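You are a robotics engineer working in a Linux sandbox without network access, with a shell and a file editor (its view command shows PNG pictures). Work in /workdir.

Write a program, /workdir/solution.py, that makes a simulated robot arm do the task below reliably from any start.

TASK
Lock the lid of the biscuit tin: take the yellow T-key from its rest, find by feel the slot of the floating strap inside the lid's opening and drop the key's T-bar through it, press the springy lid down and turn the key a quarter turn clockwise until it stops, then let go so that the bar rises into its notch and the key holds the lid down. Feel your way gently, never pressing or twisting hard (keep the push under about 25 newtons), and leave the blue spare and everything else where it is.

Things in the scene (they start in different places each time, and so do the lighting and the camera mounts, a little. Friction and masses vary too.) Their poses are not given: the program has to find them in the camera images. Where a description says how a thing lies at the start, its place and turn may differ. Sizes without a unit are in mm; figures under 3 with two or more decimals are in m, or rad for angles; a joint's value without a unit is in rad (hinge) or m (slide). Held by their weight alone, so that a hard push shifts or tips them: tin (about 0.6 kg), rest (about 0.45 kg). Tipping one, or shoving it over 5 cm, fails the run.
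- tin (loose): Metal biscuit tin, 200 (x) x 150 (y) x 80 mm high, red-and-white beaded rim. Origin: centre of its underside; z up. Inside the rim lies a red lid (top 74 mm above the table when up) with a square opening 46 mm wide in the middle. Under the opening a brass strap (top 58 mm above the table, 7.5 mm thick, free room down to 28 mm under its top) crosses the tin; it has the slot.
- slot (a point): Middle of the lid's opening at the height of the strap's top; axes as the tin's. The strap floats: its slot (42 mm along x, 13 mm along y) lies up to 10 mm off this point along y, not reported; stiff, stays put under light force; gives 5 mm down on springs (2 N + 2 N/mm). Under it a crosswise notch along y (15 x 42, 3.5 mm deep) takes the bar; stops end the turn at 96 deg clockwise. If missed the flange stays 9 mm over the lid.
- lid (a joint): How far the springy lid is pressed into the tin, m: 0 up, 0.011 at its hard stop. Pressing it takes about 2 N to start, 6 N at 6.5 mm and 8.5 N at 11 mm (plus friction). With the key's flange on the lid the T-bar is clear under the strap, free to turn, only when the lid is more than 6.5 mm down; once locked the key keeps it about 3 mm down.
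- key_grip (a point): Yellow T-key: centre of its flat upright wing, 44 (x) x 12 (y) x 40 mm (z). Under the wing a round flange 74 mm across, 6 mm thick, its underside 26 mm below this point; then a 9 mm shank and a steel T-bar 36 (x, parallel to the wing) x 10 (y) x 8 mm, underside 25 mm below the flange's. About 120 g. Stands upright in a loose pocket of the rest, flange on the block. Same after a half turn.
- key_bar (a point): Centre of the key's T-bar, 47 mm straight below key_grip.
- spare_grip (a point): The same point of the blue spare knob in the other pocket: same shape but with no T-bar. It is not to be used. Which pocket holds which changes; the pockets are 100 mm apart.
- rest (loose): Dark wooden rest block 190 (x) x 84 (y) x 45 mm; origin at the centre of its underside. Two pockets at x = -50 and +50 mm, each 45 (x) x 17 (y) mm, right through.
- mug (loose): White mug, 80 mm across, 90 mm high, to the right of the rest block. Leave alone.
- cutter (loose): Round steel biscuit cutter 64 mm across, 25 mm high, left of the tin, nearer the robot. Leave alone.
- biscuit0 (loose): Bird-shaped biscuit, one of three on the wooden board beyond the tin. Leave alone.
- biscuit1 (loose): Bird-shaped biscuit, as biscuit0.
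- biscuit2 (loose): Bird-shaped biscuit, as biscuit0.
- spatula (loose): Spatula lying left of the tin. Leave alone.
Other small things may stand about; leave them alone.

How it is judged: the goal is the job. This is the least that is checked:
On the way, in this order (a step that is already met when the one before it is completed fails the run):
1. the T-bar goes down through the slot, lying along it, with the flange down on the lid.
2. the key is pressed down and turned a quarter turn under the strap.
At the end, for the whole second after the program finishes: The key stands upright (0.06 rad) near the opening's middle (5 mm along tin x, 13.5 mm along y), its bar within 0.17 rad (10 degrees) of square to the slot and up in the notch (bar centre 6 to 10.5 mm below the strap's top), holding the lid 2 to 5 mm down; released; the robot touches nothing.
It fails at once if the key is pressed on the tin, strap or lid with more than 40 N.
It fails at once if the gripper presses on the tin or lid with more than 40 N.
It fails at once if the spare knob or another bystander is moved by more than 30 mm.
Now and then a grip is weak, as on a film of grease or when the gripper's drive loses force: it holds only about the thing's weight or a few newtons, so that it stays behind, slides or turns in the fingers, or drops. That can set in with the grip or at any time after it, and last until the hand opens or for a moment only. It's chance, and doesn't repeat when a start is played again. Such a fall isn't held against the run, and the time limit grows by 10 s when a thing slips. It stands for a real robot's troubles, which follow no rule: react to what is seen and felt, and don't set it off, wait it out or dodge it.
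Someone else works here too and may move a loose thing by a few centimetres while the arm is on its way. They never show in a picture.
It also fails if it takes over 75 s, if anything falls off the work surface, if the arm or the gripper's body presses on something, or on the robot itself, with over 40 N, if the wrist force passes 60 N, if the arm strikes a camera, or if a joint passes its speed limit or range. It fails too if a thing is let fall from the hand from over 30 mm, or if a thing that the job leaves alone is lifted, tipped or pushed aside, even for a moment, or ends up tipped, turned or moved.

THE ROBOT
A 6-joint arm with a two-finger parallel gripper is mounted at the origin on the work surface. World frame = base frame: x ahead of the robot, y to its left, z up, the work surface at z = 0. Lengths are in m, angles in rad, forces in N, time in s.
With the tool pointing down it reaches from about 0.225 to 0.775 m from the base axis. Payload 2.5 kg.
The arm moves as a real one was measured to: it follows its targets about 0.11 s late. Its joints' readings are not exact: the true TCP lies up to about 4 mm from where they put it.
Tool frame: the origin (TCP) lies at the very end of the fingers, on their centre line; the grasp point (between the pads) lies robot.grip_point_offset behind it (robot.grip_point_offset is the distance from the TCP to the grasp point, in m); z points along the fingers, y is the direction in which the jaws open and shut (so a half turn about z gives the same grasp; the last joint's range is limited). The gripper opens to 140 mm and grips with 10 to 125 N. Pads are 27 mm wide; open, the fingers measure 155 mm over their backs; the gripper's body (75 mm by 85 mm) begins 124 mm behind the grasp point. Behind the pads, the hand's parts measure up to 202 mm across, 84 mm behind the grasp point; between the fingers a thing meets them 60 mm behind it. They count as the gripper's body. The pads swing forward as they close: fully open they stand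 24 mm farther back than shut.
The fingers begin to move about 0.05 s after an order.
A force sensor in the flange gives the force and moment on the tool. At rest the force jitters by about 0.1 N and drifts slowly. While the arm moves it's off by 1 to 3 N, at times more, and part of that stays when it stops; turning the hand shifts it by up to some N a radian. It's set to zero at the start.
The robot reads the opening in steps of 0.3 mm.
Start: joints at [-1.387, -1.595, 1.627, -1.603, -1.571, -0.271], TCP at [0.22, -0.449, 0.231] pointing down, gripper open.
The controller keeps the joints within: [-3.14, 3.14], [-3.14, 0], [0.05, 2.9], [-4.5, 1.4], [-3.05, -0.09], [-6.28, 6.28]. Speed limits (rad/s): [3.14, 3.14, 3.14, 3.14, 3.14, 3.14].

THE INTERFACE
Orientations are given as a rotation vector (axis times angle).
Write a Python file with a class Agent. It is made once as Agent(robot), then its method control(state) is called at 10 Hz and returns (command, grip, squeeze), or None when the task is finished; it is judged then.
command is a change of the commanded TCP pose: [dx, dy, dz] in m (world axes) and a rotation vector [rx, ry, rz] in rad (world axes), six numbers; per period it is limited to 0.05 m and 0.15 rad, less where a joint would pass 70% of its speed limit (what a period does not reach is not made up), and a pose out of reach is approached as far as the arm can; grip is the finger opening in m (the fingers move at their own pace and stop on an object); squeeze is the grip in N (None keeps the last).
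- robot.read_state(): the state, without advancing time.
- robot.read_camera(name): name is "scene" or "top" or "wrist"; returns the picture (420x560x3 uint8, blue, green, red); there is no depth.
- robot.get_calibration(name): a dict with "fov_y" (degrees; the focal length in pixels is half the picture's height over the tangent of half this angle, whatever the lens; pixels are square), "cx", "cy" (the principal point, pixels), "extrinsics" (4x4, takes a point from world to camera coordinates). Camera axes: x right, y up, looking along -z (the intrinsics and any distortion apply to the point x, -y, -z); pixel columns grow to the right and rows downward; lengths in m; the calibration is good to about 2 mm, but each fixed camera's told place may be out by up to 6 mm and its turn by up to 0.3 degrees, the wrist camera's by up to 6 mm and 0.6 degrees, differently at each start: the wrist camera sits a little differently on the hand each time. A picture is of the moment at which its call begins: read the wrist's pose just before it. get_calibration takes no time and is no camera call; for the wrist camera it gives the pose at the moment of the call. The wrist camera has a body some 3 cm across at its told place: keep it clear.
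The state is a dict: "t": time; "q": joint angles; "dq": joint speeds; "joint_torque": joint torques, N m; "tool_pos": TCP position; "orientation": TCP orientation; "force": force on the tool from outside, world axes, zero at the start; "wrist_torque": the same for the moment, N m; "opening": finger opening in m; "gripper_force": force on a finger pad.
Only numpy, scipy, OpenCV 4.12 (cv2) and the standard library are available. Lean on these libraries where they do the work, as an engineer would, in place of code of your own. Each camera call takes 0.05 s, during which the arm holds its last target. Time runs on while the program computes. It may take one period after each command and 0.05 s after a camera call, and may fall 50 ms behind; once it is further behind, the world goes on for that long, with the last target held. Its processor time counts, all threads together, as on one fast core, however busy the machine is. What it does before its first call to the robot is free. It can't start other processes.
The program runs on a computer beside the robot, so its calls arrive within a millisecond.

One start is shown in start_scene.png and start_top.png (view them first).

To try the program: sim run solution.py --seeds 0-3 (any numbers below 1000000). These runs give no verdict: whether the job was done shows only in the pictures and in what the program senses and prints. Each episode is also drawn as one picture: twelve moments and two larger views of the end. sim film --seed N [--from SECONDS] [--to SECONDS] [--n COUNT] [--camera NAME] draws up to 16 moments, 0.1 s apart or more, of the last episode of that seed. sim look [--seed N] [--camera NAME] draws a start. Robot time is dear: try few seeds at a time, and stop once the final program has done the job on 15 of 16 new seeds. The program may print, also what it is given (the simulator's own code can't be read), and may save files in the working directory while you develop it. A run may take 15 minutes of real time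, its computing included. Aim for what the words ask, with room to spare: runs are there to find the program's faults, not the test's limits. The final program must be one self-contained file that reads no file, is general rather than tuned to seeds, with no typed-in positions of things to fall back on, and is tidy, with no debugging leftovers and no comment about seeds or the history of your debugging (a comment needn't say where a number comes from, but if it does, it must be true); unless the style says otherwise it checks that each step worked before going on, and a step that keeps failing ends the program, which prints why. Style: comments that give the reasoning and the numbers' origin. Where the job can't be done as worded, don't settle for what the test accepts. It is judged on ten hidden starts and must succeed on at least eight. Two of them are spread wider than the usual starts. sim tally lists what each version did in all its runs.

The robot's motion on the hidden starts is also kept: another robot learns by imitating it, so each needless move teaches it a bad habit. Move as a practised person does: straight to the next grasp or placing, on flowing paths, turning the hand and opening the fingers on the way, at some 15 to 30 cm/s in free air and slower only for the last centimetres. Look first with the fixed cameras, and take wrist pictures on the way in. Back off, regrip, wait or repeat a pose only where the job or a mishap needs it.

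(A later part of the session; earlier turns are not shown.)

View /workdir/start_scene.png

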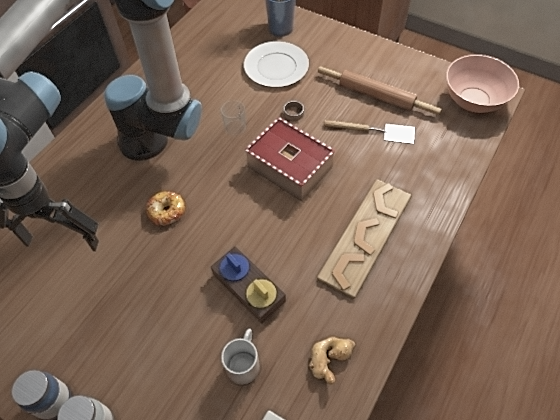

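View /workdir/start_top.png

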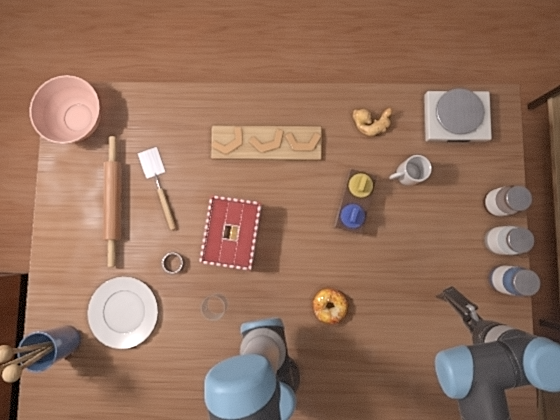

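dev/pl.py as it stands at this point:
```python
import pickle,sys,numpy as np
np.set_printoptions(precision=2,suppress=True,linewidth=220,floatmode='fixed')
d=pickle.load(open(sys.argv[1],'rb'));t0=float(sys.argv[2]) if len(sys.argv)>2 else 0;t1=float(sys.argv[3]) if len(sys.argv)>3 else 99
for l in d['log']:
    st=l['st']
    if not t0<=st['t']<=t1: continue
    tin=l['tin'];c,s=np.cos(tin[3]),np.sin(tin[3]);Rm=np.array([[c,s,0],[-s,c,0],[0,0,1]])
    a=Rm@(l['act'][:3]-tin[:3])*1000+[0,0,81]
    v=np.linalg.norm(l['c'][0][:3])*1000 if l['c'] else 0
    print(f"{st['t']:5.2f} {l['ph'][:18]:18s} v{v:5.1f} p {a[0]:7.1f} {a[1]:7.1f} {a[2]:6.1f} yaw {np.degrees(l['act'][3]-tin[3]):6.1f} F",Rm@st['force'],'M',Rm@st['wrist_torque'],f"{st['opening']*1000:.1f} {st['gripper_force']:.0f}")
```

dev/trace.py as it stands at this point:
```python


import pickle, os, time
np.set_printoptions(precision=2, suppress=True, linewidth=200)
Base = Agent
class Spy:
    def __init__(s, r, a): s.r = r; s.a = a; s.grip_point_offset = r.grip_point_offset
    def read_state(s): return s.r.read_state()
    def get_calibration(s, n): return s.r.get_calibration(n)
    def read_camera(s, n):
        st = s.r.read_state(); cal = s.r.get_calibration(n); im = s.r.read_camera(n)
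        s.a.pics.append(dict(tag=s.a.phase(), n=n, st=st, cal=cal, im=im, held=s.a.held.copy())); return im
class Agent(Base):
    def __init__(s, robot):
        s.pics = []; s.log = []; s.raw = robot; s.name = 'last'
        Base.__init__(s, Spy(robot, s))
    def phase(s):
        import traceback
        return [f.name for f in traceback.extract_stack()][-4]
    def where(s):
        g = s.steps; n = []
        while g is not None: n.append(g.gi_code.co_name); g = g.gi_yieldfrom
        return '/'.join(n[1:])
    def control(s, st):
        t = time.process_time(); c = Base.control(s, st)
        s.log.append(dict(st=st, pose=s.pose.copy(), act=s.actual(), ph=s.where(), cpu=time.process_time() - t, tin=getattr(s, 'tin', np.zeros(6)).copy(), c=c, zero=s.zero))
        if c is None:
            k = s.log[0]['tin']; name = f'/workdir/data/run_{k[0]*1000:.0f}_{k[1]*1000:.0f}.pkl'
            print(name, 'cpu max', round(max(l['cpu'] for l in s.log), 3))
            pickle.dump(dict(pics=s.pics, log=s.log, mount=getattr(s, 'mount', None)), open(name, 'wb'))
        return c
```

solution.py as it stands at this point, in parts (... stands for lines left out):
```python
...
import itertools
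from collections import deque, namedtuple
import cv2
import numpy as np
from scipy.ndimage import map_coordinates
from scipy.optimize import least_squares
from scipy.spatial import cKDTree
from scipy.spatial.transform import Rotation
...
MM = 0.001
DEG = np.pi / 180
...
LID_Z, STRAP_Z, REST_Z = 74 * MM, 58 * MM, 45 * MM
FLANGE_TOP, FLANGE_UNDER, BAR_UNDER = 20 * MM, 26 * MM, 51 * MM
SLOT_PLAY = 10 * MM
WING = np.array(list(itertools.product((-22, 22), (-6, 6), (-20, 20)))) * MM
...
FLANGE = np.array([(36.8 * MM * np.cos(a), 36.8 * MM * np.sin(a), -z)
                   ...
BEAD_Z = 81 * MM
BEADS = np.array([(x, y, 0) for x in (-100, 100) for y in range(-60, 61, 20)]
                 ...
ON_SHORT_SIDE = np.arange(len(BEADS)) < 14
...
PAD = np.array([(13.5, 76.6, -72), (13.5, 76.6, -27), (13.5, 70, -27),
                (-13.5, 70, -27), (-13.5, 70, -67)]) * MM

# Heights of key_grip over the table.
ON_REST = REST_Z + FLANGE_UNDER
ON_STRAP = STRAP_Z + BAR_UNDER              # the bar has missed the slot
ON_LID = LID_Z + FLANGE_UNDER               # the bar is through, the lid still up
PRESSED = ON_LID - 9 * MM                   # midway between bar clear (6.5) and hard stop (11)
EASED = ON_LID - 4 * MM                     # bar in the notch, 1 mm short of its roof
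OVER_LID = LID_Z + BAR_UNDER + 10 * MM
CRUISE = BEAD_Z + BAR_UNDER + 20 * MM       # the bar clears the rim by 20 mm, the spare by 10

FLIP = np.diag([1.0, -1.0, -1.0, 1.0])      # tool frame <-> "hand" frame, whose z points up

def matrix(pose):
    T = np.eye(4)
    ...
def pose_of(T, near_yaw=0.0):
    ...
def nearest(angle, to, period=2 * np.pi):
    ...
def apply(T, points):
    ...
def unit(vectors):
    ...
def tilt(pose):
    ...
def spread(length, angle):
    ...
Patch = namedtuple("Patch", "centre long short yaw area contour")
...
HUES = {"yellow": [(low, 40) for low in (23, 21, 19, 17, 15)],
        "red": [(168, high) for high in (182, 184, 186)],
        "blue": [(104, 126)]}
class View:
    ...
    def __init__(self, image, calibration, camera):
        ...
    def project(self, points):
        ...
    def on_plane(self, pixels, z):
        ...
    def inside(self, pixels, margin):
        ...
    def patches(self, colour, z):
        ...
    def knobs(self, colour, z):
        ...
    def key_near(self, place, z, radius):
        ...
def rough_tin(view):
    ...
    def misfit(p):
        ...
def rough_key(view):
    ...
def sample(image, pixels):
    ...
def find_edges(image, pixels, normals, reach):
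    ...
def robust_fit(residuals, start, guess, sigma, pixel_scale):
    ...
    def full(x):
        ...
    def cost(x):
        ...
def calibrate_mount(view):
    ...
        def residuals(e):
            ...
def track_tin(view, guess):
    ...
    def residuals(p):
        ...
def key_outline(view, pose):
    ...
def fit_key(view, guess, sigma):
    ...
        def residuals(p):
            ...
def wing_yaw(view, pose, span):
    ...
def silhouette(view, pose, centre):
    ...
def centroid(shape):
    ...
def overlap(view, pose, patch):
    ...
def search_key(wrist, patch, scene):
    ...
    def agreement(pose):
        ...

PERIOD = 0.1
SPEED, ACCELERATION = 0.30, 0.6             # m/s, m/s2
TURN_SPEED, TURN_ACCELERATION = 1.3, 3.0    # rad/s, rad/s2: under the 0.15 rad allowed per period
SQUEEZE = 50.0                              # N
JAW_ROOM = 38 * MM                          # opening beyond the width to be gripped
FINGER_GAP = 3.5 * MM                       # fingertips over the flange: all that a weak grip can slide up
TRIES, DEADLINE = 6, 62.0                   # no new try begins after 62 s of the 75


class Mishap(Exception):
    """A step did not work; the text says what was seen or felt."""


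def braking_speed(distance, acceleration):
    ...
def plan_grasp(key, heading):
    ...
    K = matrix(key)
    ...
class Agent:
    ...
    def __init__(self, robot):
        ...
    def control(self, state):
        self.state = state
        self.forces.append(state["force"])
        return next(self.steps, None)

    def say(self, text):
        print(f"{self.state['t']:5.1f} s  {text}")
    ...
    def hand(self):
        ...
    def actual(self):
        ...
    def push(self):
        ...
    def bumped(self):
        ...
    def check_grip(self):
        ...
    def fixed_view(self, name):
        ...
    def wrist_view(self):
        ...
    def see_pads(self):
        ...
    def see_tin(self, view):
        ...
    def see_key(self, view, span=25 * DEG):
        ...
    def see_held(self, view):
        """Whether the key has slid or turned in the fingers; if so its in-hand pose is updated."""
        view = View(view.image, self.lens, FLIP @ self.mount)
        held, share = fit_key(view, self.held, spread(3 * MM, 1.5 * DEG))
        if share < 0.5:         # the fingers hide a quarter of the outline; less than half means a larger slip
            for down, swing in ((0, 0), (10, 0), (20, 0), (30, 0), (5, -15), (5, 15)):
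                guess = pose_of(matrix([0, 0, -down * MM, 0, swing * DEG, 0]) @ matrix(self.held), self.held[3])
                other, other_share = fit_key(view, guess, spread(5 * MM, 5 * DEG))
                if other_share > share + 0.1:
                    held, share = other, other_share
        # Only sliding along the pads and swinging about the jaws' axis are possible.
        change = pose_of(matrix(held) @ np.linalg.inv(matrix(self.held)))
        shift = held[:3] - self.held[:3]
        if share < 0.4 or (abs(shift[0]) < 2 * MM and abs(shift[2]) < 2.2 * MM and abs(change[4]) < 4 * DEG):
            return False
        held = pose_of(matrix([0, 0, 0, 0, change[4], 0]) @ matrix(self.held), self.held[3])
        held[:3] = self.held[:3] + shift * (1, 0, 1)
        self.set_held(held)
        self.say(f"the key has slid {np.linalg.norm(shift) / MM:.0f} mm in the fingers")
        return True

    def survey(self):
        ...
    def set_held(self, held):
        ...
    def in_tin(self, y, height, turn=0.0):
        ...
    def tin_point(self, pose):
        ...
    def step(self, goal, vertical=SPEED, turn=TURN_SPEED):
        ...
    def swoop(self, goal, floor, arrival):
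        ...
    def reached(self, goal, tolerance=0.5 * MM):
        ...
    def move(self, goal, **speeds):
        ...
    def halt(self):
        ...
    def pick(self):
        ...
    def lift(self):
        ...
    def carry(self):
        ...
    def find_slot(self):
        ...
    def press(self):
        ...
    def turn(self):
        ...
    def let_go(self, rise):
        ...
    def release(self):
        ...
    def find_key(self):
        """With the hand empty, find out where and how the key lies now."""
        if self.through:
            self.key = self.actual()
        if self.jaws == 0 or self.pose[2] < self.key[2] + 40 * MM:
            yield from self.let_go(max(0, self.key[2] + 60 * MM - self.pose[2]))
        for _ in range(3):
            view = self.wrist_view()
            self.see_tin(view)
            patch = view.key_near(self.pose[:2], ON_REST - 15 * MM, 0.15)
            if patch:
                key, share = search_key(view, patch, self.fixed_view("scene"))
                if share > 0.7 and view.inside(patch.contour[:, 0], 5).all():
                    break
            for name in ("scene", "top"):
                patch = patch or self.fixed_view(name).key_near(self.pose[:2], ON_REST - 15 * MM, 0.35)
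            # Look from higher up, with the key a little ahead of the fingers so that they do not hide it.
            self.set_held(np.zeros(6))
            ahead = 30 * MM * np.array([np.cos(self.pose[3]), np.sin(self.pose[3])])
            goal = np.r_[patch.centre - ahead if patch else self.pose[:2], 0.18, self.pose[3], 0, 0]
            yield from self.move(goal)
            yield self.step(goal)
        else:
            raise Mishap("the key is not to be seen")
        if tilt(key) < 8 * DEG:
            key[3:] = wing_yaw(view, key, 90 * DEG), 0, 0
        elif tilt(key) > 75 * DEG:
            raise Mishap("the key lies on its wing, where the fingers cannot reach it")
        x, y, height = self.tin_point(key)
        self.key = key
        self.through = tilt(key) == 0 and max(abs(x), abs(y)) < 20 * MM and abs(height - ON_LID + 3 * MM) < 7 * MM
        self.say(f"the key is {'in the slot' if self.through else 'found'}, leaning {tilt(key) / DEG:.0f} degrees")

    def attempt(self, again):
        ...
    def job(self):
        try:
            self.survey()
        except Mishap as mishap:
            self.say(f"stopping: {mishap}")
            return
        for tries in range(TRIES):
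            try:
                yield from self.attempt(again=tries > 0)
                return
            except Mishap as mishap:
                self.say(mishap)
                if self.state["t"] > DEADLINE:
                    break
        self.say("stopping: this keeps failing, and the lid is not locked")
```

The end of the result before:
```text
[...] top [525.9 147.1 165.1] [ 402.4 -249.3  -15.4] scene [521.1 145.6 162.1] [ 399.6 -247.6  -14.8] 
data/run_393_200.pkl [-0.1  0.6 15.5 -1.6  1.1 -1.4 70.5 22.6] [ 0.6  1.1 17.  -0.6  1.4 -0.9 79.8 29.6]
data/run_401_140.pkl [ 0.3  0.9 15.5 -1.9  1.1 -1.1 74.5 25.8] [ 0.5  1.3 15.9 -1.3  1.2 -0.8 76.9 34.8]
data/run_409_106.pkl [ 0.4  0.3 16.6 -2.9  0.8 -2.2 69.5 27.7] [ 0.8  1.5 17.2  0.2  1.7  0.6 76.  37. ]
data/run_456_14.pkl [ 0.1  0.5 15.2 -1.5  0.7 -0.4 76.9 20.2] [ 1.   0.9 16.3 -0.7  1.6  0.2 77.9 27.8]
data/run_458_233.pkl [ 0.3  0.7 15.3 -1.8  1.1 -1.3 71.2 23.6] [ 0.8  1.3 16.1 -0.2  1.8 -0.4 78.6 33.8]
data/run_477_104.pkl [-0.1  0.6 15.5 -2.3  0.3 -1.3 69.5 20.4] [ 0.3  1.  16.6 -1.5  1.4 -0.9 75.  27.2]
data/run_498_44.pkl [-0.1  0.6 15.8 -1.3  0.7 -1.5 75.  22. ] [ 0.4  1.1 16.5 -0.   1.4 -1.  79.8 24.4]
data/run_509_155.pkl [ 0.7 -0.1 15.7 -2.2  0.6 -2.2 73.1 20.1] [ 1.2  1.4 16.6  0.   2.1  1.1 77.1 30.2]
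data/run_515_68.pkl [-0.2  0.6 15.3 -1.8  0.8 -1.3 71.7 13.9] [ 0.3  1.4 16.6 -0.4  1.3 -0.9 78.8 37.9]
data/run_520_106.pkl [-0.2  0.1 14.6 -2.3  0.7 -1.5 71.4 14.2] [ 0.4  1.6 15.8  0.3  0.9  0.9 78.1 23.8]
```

```bash
cd /workdir; python3 - <<'E'
s=open('solution.py').read()
def rep(a,b):
    global s
    assert s.count(a)==1,a
    s=s.replace(a,b)
rep('''PRESSED = ON_LID - 9 * MM                   # midway between bar clear (6.5) and hard stop (11)''',
'''PRESSED = ON_LID - 9.4 * MM                 # less the arm's give, midway between 6.5 (bar clear) and 11 (stop)''')
rep('''(abs(shift[0]) < 2 * MM and abs(shift[2]) < 2.2 * MM and abs(change[4]) < 4 * DEG):''','''(abs(shift[0]) < 2 * MM and -3 * MM < shift[2] < 1.5 * MM and abs(change[4]) < 4 * DEG):''')
rep('''TRIES, DEADLINE = 6, 62.0                   # no new try begins after 62 s of the 75''','''TRIES, DEADLINE = 6, 73.0                   # s, of the 75 allowed''')
rep('''        self.forces.append(state["force"])
''','''        self.forces.append(state["force"])
        if state["t"] > DEADLINE:
            self.say("stopping: out of time")
            return None
''')
rep('''                if self.state["t"] > DEADLINE:
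                    break
''','')
rep('''        if self.through:
            self.key = self.actual()
''','''        if self.through and self.jaws == 0:
            self.key = self.actual()
''')
open('solution.py','w').write(s)
E
sed -i "s/return \[f.name for f in traceback.extract_stack()\]\[-4\]/return '\/'.join([f.name for f in traceback.extract_stack()][-5:-2])/" dev/trace.py
cat solution.py dev/trace.py > dev/run.py; sim run dev/run.py --seeds 16,111,118,138 | grep -v drawn
```

```text
seed 16: ran (13.75 s)
  peaks (forces smoothed over 0.04 s; joint_speed as a share of its limit): {'wrist_N': 6.52, 'joint_speed': 0.41}; upsets: ['tin was moved 20 mm at 4.2 s']
  printed:
      8.1 s  through the slot, +2.7 mm off the middle
     11.1 s  turned 97 degrees, to the stop
     12.4 s  locked: lid about 3.8 mm down, bar +3 degrees off square
    /workdir/data/run_402_140.pkl cpu max 0.097
seed 111: ran (11.7 s)
  peaks (forces smoothed over 0.04 s; joint_speed as a share of its limit): {'wrist_N': 6.56, 'joint_speed': 0.41}
  printed:
      5.9 s  through the slot, +6.4 mm off the middle
      9.0 s  turned 97 degrees, to the stop
     10.3 s  locked: lid about 4.5 mm down, bar +1 degrees off square
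    /workdir/data/run_491_-60.pkl cpu max 0.079
seed 118: ran (32.64 s, 1.14 s of it while the program computed)
  peaks (forces smoothed over 0.04 s; joint_speed as a share of its limit): {'wrist_N': 6.34, 'joint_speed': 0.41}; upsets: ['tin was moved 15 mm at 4.7 s']
  printed:
      7.3 s  through the slot, -8.1 mm off the middle
      9.8 s  turned 93 degrees, to the stop
     11.1 s  not locked: lid about 4.4 mm down, bar +1 degrees off square
     11.2 s  the key is in the slot, leaning 0 degrees
     13.9 s  turned 97 degrees, to the stop
     15.3 s  not locked: lid about 4.3 mm down, bar -0 degrees off square
     15.3 s  the key is in the slot, leaning 0 degrees
     17.3 s  turned 91 degrees, to the stop
     18.6 s  not locked: lid about 4.1 mm down, bar -0 degrees off square
     18.7 s  the key is in the slot, leaning 0 degrees
     21.6 s  turned 97 degrees, to the stop
     22.9 s  not locked: lid about 4.5 mm down, bar -0 degrees off square
     22.9 s  the key is in the slot, leaning 0 degrees
     25.7 s  turned 97 degrees, to the stop
     27.1 s  not locked: lid about 4.4 mm down, bar +1 degrees off square
     27.1 s  the key is in the slot, leaning 0 degrees
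     29.9 s  turned 97 degrees, to the stop
     31.3 s  not locked: lid about 4.4 mm down, bar -0 degrees off square
     31.3 s  stopping: this keeps failing, and the lid is not locked
    /workdir/data/run_475_219.pkl cpu max 0.716
seed 138: ran (12.5 s)
  peaks (forces smoothed over 0.04 s; joint_speed as a share of its limit): {'wrist_N': 6.77, 'joint_speed': 0.41}
  printed:
      6.8 s  through the slot, +5.3 mm off the middle
      9.8 s  turned 97 degrees, to the stop
     11.2 s  locked: lid about 4.2 mm down, bar +2 degrees off square
    /workdir/data/run_524_111.pkl cpu max 0.08
4 run
```

```bash
cd /workdir; python3 dev/pl.py data/run_475_219.pkl 5.3 15.3 | cut -c1-140; python3 dev/pl.py data/run_402_140.pkl 8 15.3 | cut -c1-140 | awk 'NR%2'
```

```text
 5.30 attempt/carry      v 13.6 p    19.3   -45.6  151.1 yaw    3.0 F [-0.53 -0.19  0.06] M [0.05 0.03 0.01] 10.5 50
 5.40 attempt/carry      v 12.7 p    25.3   -29.9  149.6 yaw    0.9 F [-0.08 -0.12 -1.63] M [ 0.11  0.06 -0.01] 10.5 50
 5.55 attempt/carry      v  8.0 p    16.8   -16.9  144.8 yaw   -0.3 F [ 0.48 -0.09 -0.84] M [-0.03 -0.14 -0.05] 10.5 50
 5.65 attempt/carry      v  9.7 p     8.4   -12.1  141.8 yaw   -0.1 F [-0.38  0.25 -1.56] M [ 0.09  0.04 -0.02] 10.5 50
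 5.75 attempt/carry      v  6.8 p     2.2   -10.4  137.5 yaw    0.1 F [0.23 1.23 0.20] M [-0.01  0.13  0.03] 10.5 50
 5.90 attempt/carry      v  4.8 p     0.0   -10.1  128.3 yaw    0.0 F [-0.32 -0.63 -0.18] M [-0.04 -0.00 -0.02] 10.5 50
 6.00 attempt/carry      v  3.3 p    -0.1   -10.0  122.6 yaw    0.0 F [-0.76  0.28 -0.61] M [-0.05 -0.01 -0.04] 10.5 50
 6.10 attempt/find_slot  v  1.3 p    -0.2   -10.1  117.6 yaw    0.0 F [-0.12  0.09 -1.20] M [ 0.00  0.00 -0.01] 10.5 50
 6.25 attempt/find_slot  v  1.3 p    -0.2   -10.1  113.9 yaw    0.0 F [-0.16 -0.55 -0.67] M [-0.02  0.01 -0.03] 10.5 50
 6.35 attempt/find_slot  v  1.3 p    -0.1   -10.1  112.6 yaw    0.0 F [-0.15  0.01 -1.02] M [-0.01  0.00 -0.03] 10.5 50
 6.45 attempt/find_slot  v  1.3 p    -0.1   -10.0  111.3 yaw    0.0 F [-0.35 -0.84 -1.96] M [-0.01  0.00 -0.01] 10.5 50
 6.55 attempt/find_slot  v  1.3 p    -0.1   -10.0  110.0 yaw    0.0 F [ 0.21 -0.37 -1.50] M [-0.00  0.01 -0.01] 10.5 50
 6.65 attempt/find_slot  v  1.3 p    -0.1   -10.0  108.7 yaw   -0.0 F [-0.78 -0.89 -1.55] M [-0.00 -0.01 -0.05] 10.5 50
 6.75 attempt/find_slot  v  0.9 p    -0.1   -10.0  107.4 yaw   -0.0 F [-0.82 -1.40  1.42] M [-0.09  0.12 -0.04] 10.5 51
 6.85 attempt/find_slot  v  0.9 p     0.0    -9.8  106.5 yaw   -0.0 F [-0.58 -1.41  2.93] M [-0.24  0.12 -0.03] 10.5 51
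 6.95 attempt/find_slot  v  1.3 p     0.0    -9.1  106.1 yaw   -0.0 F [ 0.05 -0.82 -1.18] M [-0.02  0.02  0.00] 10.5 50
 7.05 attempt/find_slot  v  1.3 p    -0.1    -8.4  105.6 yaw    0.0 F [-0.29 -1.06 -0.82] M [ 0.01  0.00 -0.01] 10.5 50
 7.15 attempt/find_slot  v  1.3 p    -0.1    -8.3  104.5 yaw    0.0 F [ 0.23 -0.96 -1.04] M [-0.01  0.01 -0.01] 10.5 50
 7.25 attempt/find_slot  v  1.3 p    -0.1    -8.2  103.2 yaw    0.0 F [ 0.36 -0.87 -0.92] M [-0.02  0.02  0.02] 10.5 50
 7.35 attempt/press      v  2.5 p    -0.3    -8.2  102.1 yaw   -0.0 F [ 0.02 -0.48 -1.26] M [-0.03  0.02  0.02] 10.5 50
 7.50 attempt/press      v  2.5 p    -0.2    -8.1  100.4 yaw   -0.0 F [-0.64 -0.14 -1.10] M [-0.03 -0.00  0.00] 10.5 50
 7.60 attempt/press      v  2.5 p    -0.1    -8.1   98.3 yaw   -0.0 F [-0.96  0.01  1.82] M [-0.15  0.24 -0.03] 10.5 51
 7.70 attempt/press      v  2.5 p     0.0    -8.1   96.0 yaw   -0.0 F [-1.75 -0.20  2.48] M [-0.23  0.39 -0.04] 10.5 51
 7.80 attempt/press      v  0.3 p     0.0    -8.1   93.5 yaw   -0.0 F [-1.35 -0.46  3.95] M [-0.29  0.53 -0.03] 10.5 51
 7.90 attempt/turn       v  0.0 p    -0.0    -8.0   91.8 yaw   -0.1 F [-1.84 -0.14  4.64] M [-0.28  0.52 -0.05] 10.5 51
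 8.05 attempt/turn       v  0.0 p     0.1    -8.0   91.2 yaw   -0.5 F [-0.25 -1.42  5.79] M [-0.52  0.21  0.04] 10.5 51
 8.15 attempt/turn       v  0.0 p     0.3    -8.0   91.2 yaw   -2.6 F [ 0.21 -0.94  5.82] M [-0.57 -0.03  0.03] 10.5 51
 8.25 attempt/turn       v  0.0 p     0.3    -8.0   91.2 yaw   -6.8 F [ 0.24 -0.78  4.71] M [-0.55 -0.06  0.03] 10.5 51
 8.35 attempt/turn       v  0.0 p     0.3    -8.0   91.2 yaw  -12.7 F [ 0.04 -1.21  6.30] M [-0.54 -0.07  0.04] 10.5 51
 8.45 attempt/turn       v  0.0 p     0.3    -8.0   91.2 yaw  -19.9 F [-0.57 -1.30  5.25] M [-0.55 -0.05  0.05] 10.5 51
 8.55 attempt/turn       v  0.0 p     0.3    -8.0   91.2 yaw  -27.3 F [ 0.76 -1.40  5.23] M [-0.57 -0.02  0.03] 10.5 51
 8.65 attempt/turn       v  0.0 p     0.3    -8.0   91.2 yaw  -34.7 F [-0.01 -1.43  5.80] M [-0.55 -0.01  0.02] 10.5 51
 8.75 attempt/turn       v  0.0 p     0.3    -8.0   91.2 yaw  -42.1 F [ 0.29 -2.19  5.80] M [-0.54 -0.01  0.04] 10.5 51
 8.85 attempt/turn       v  0.0 p     0.3    -8.0   91.2 yaw  -49.6 F [ 0.33 -1.18  6.52] M [-0.55  0.03  0.07] 10.5 51
 8.95 attempt/turn       v  0.0 p     0.3    -8.0   91.2 yaw  -57.0 F [ 0.35 -2.10  6.17] M [-0.53  0.03  0.07] 10.5 51
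 9.05 attempt/turn       v  0.0 p     0.3    -8.0   91.2 yaw  -64.5 F [ 0.02 -2.06  4.76] M [-0.54  0.05  0.06] 10.5 51
 9.15 attempt/turn       v  0.0 p     0.3    -8.0   91.2 yaw  -71.9 F [ 0.07 -2.40  5.77] M [-0.54  0.07  0.08] 10.5 51
 9.25 attempt/turn       v  0.0 p     0.3    -8.0   91.2 yaw  -79.2 F [ 0.25 -1.01  5.84] M [-0.54  0.09  0.05] 10.5 51
 9.35 attempt/turn       v  0.0 p     0.3    -8.0   91.2 yaw  -85.4 F [ 0.52 -2.20  6.41] M [-0.53  0.12  0.10] 10.5 51
 9.45 attempt/turn       v  0.0 p     0.2    -8.0   91.2 yaw  -89.9 F [ 1.34 -2.07  5.93] M [-0.53  0.12  0.08] 10.5 51
 9.55 attempt/turn       v  0.0 p     0.2    -8.0   91.2 yaw  -92.5 F [ 1.37 -2.45  6.00] M [-0.52  0.15  0.10] 10.5 51
 9.65 attempt/turn/halt  v  0.5 p     0.2    -8.0   91.2 yaw  -93.5 F [ 0.54 -2.92  5.58] M [-0.52  0.14  0.12] 10.5 51
 9.75 attempt/release    v  1.5 p    -0.4    -8.1   90.8 yaw  -93.9 F [ 0.35 -2.34  5.04] M [-0.50  0.29  0.09] 10.5 51
 9.90 attempt/release    v  1.4 p    -0.3    -7.9   91.3 yaw  -93.1 F [-0.92  0.47  4.90] M [0.17 0.61 0.00] 10.5 51
10.00 attempt/release    v  1.4 p    -0.0    -7.9   92.4 yaw  -91.6 F [-0.07  0.22  3.92] M [0.23 0.48 0.01] 10.5 51
10.10 attempt/release    v  1.1 p     0.1    -7.9   93.8 yaw  -90.7 F [-0.39  0.27  2.98] M [ 0.23  0.34 -0.00] 10.5 51
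10.20 attempt/release    v  0.0 p     0.1    -7.9   95.1 yaw  -90.5 F [0.08 0.34 2.22] M [0.24 0.26 0.01] 10.5 51
10.30 attempt/release/le v  0.0 p    -0.1    -8.1   95.6 yaw  -90.5 F [ 1.07 -0.72 -3.68] M [ 0.06 -0.02  0.04] 10.5 50
10.40 attempt/release/le v  7.2 p    -0.1    -8.1   95.8 yaw  -90.5 F [ 0.86 -1.12  0.11] M [ 0.02 -0.00  0.08] 20.3 0
10.50 attempt/release/le v 14.4 p    -0.2    -8.2   97.3 yaw  -90.5 F [-0.19 -1.21 -1.98] M [ 0.00 -0.01  0.05] 45.4 0
10.60 attempt/release/le v 15.0 p    -0.2    -8.2  104.6 yaw  -90.5 F [ 0.71 -0.22 -0.26] M [-0.02  0.04  0.01] 49.8 0
10.70 attempt/release/le v 14.0 p    -0.0    -8.1  117.6 yaw  -90.5 F [ 0.95 -2.27  0.57] M [-0.00  0.04  0.05] 49.8 0
10.80 attempt/release/le v  8.0 p     0.1    -8.0  132.2 yaw  -90.5 F [ 1.00 -0.81  0.73] M [-0.01  0.04  0.05] 49.8 0
10.90 attempt/release/le v  1.4 p     0.2    -8.0  145.3 yaw  -90.5 F [0.34 0.05 0.52] M [-0.01  0.00  0.02] 49.8 0
11.00 attempt/release/le v  0.0 p     0.2    -7.9  153.2 yaw  -90.5 F [-0.64 -1.03  0.29] M [ 0.00 -0.03  0.04] 49.8 0
11.10 attempt/pick       v  7.2 p     0.6    -8.1  156.2 yaw -270.5 F [ 0.49 -0.49 -0.29] M [-0.01 -0.01  0.02] 49.8 0
11.62 attempt/pick       v 14.4 p     0.7    -8.0  154.8 yaw -270.5 F [ 0.55 -0.45  0.47] M [0.00 0.01 0.03] 49.8 0
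11.72 attempt/pick       v 14.7 p     0.9    -8.0  147.6 yaw -270.6 F [0.34 0.32 0.73] M [-0.01  0.03  0.01] 49.8 0
11.82 attempt/pick       v 10.4 p     0.8    -8.1  134.5 yaw -270.6 F [ 0.63 -0.98 -0.24] M [ 0.00 -0.01  0.04] 49.8 0
11.97 attempt/pick       v  7.2 p     0.6    -8.2  118.9 yaw -270.6 F [ 0.10 -0.71  1.93] M [-0.01  0.05  0.03] 49.8 0
12.07 attempt/pick       v  5.1 p     0.5    -8.3  110.1 yaw -270.6 F [ 0.43 -0.55 -0.71] M [-0.01  0.00  0.04] 49.8 0
12.18 attempt/pick       v  1.8 p     0.4    -8.3  102.9 yaw -270.6 F [0.23 0.34 0.67] M [-0.01  0.05  0.02] 49.8 0
12.28 attempt/pick       v  0.0 p     0.4    -8.3   98.0 yaw -270.6 F [ 0.04 -0.38 -0.30] M [ 0.00 -0.00  0.03] 49.8 0
12.38 attempt/pick       v  0.0 p     0.4    -8.3   95.8 yaw -270.6 F [ 0.48 -1.09 -0.33] M [0.00 0.01 0.06] 40.0 0
12.47 attempt/pick       v  0.0 p     0.4    -8.3   95.4 yaw -270.6 F [ 0.51 -0.74 -0.40] M [-0.01 -0.01  0.06] 15.3 0
12.57 attempt/press      v  2.5 p    -0.5     8.3   95.5 yaw  -90.6 F [0.64 1.54 2.44] M [ 0.18 -0.34  0.07] 10.5 51
12.68 attempt/press      v  2.3 p    -0.5     8.2   95.1 yaw  -90.6 F [0.63 1.95 2.97] M [ 0.20 -0.23  0.08] 10.5 52
12.78 attempt/press      v  0.0 p    -0.4     8.2   93.2 yaw  -90.6 F [-1.40  1.12  4.14] M [0.18 0.09 0.02] 10.5 52
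12.88 attempt/turn       v  0.0 p    -0.4     7.9   91.2 yaw  -90.6 F [-1.84  0.89  4.57] M [0.14 0.19 0.05] 10.5 52
13.03 attempt/turn       v  0.0 p    -0.3     7.9   90.8 yaw  -91.1 F [-0.88  1.42  5.46] M [ 0.36 -0.10  0.07] 10.5 52
13.12 attempt/turn       v  0.0 p    -0.3     7.9   90.7 yaw  -92.4 F [-0.32  1.03  5.35] M [ 0.39 -0.18  0.05] 10.5 52
13.22 attempt/turn       v  0.0 p    -0.3     7.9   90.7 yaw  -93.2 F [-0.41  1.43  6.36] M [ 0.39 -0.21  0.07] 10.5 52
13.32 attempt/turn       v  0.0 p    -0.3     7.9   90.7 yaw  -93.9 F [-0.52  1.41  5.82] M [ 0.38 -0.20  0.06] 10.5 52
13.43 attempt/turn       v  0.0 p    -0.3     7.9   90.7 yaw  -94.5 F [-0.48  1.59  5.68] M [ 0.38 -0.17  0.07] 10.5 52
13.53 attempt/turn       v  0.0 p    -0.3     7.9   90.7 yaw  -95.1 F [-0.36  1.56  5.40] M [ 0.38 -0.19  0.07] 10.5 52
13.62 attempt/turn       v  0.0 p    -0.3     7.9   90.7 yaw  -95.7 F [-0.01  1.88  5.39] M [ 0.35 -0.21  0.10] 10.5 52
13.72 attempt/turn       v  0.0 p    -0.2     7.9   90.7 yaw  -96.3 F [0.47 1.55 5.33] M [ 0.23 -0.41  0.11] 10.5 52
13.82 attempt/turn/halt  v  0.4 p    -0.2     7.8   90.7 yaw  -96.9 F [0.93 1.42 6.03] M [ 0.16 -0.50  0.16] 10.5 52
13.93 attempt/release    v  1.4 p    -0.1     7.8   90.9 yaw  -97.2 F [1.12 1.15 4.81] M [ 0.15 -0.48  0.16] 10.5 52
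14.07 attempt/release    v  1.4 p    -0.0     7.8   91.3 yaw  -96.5 F [0.98 0.66 4.57] M [ 0.01 -0.62  0.03] 10.5 52
14.18 attempt/release    v  1.4 p    -0.1     7.7   92.5 yaw  -94.6 F [0.15 0.07 4.03] M [-0.19 -0.32 -0.01] 10.5 52
14.28 attempt/release    v  1.0 p    -0.1     7.7   93.9 yaw  -92.3 F [0.23 1.24 3.06] M [-0.23 -0.26  0.05] 10.5 52
14.38 attempt/release    v  0.0 p    -0.1     7.7   95.2 yaw  -90.9 F [-0.79 -0.33  2.99] M [-0.21 -0.24  0.01] 10.5 52
14.47 attempt/release/le v  0.0 p     0.1     7.9   95.6 yaw  -90.6 F [-1.61  0.59 -4.44] M [-0.11  0.02  0.02] 10.5 51
14.57 attempt/release/le v  7.2 p     0.1     7.9   95.8 yaw  -90.5 F [-0.71  0.39  0.21] M [-0.01 -0.01  0.03] 20.3 0
14.68 attempt/release/le v 14.4 p     0.2     7.9   97.3 yaw  -90.5 F [-0.81  0.42 -1.22] M [ 0.01 -0.01  0.05] 45.4 0
14.78 attempt/release/le v 15.0 p     0.2     8.0  104.6 yaw  -90.5 F [ 0.19  0.51 -1.36] M [ 0.00 -0.02  0.04] 49.8 0
14.88 attempt/release/le v 14.0 p     0.0     7.9  117.6 yaw  -90.5 F [-1.18  0.10  1.00] M [ 0.01 -0.05  0.01] 49.8 0
14.97 attempt/release/le v  8.0 p    -0.1     7.8  132.2 yaw  -90.5 F [-0.99  0.39  0.52] M [0.01 0.01 0.04] 49.8 0
15.07 attempt/release/le v  1.4 p    -0.2     7.7  145.3 yaw  -90.5 F [0.80 1.51 1.23] M [-0.01 -0.02  0.05] 49.8 0
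15.18 attempt/release/le v  0.0 p    -0.2     7.7  153.2 yaw  -90.5 F [-0.58  0.54  0.66] M [-0.01  0.02  0.03] 49.8 0
15.28 attempt/pick       v  7.2 p    -0.5     7.8  156.0 yaw  -90.7 F [-0.42  0.82 -0.78] M [-0.00  0.02  0.06] 49.8 0
 8.05 attempt/press      v  2.5 p    -0.4     2.7  101.8 yaw   -0.0 F [ 2.33  0.95 -1.44] M [ 0.03 -0.08  0.03] 10.5 50
 8.30 attempt/press      v  2.5 p    -0.0     2.7   98.1 yaw   -0.0 F [1.15 1.23 2.50] M [-0.06  0.23 -0.01] 10.5 51
 8.50 attempt/press      v  0.0 p     0.1     2.7   93.3 yaw   -0.0 F [-0.35  1.59  4.63] M [-0.12  0.49 -0.02] 10.5 51
 8.75 attempt/turn       v  0.0 p     0.2     2.7   91.0 yaw   -0.4 F [1.69 0.70 6.25] M [-0.33  0.15  0.03] 10.5 51
 8.95 attempt/turn       v  0.0 p     0.4     2.7   91.1 yaw   -6.7 F [ 2.60 -0.08  6.18] M [-0.47 -0.09  0.06] 10.5 51
 9.15 attempt/turn       v  0.0 p     0.4     2.6   91.1 yaw  -19.8 F [ 2.09 -0.43  7.16] M [-0.51 -0.06  0.06] 10.5 51
 9.35 attempt/turn       v  0.0 p     0.4     2.6   91.1 yaw  -34.6 F [ 0.62 -0.92  7.12] M [-0.52 -0.02  0.05] 10.5 51
 9.55 attempt/turn       v  0.0 p     0.4     2.6   91.1 yaw  -49.5 F [ 1.02 -1.31  6.84] M [-0.58  0.03  0.07] 10.5 51
 9.75 attempt/turn       v  0.0 p     0.4     2.6   91.1 yaw  -64.4 F [ 0.12 -1.93  6.03] M [-0.56  0.08  0.08] 10.5 51
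 9.95 attempt/turn       v  0.0 p     0.4     2.6   91.0 yaw  -79.1 F [-0.21 -0.82  6.64] M [-0.56  0.14  0.07] 10.5 51
10.15 attempt/turn       v  0.0 p     0.4     2.6   91.0 yaw  -89.9 F [-0.90 -0.89  5.85] M [-0.54  0.19  0.07] 10.5 51
10.35 attempt/turn       v  0.0 p     0.4     2.6   91.0 yaw  -93.5 F [-1.68 -1.10  5.90] M [-0.54  0.20  0.08] 10.5 51
10.55 attempt/turn       v  0.0 p     0.4     2.6   91.0 yaw  -94.8 F [-1.79 -0.85  5.87] M [-0.52  0.21  0.08] 10.5 51
10.75 attempt/turn       v  0.0 p     0.3     2.7   91.0 yaw  -96.0 F [-2.24 -0.77  6.42] M [-0.43  0.49  0.10] 10.5 51
10.95 attempt/turn/halt  v  0.4 p     0.2     2.7   91.0 yaw  -97.2 F [-3.89 -0.11  7.28] M [-0.39  0.73  0.20] 10.5 51
11.20 attempt/release    v  1.4 p    -0.5     2.8   91.6 yaw  -96.5 F [-4.18  1.70  5.45] M [0.15 1.09 0.01] 10.5 51
11.40 attempt/release    v  0.7 p     0.1     2.8   94.2 yaw  -92.3 F [-1.99  1.69  3.45] M [ 0.23  0.42 -0.01] 10.5 51
11.60 attempt/release/le v  0.0 p     0.1     2.8   96.0 yaw  -90.6 F [-2.18  0.72  2.84] M [0.20 0.35 0.01] 10.5 51
11.80 attempt/release/le v 14.4 p    -0.2     2.6   97.4 yaw  -90.5 F [-1.44 -0.12 -1.56] M [-0.04  0.07  0.03] 45.4 0
12.00 attempt/release/le v 14.0 p     0.0     2.7  117.7 yaw  -90.5 F [-2.87  0.41 -0.22] M [-0.02  0.11  0.05] 49.8 0
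12.20 attempt/release/le v  1.4 p     0.3     2.7  145.3 yaw  -90.5 F [-2.86 -0.19  0.72] M [-0.02  0.11  0.05] 49.8 0
12.40                    v  0.0 p     0.5     2.5  155.3 yaw  -90.6 F [-2.35 -0.37  0.38] M [-0.01  0.11  0.04] 49.8 0
```

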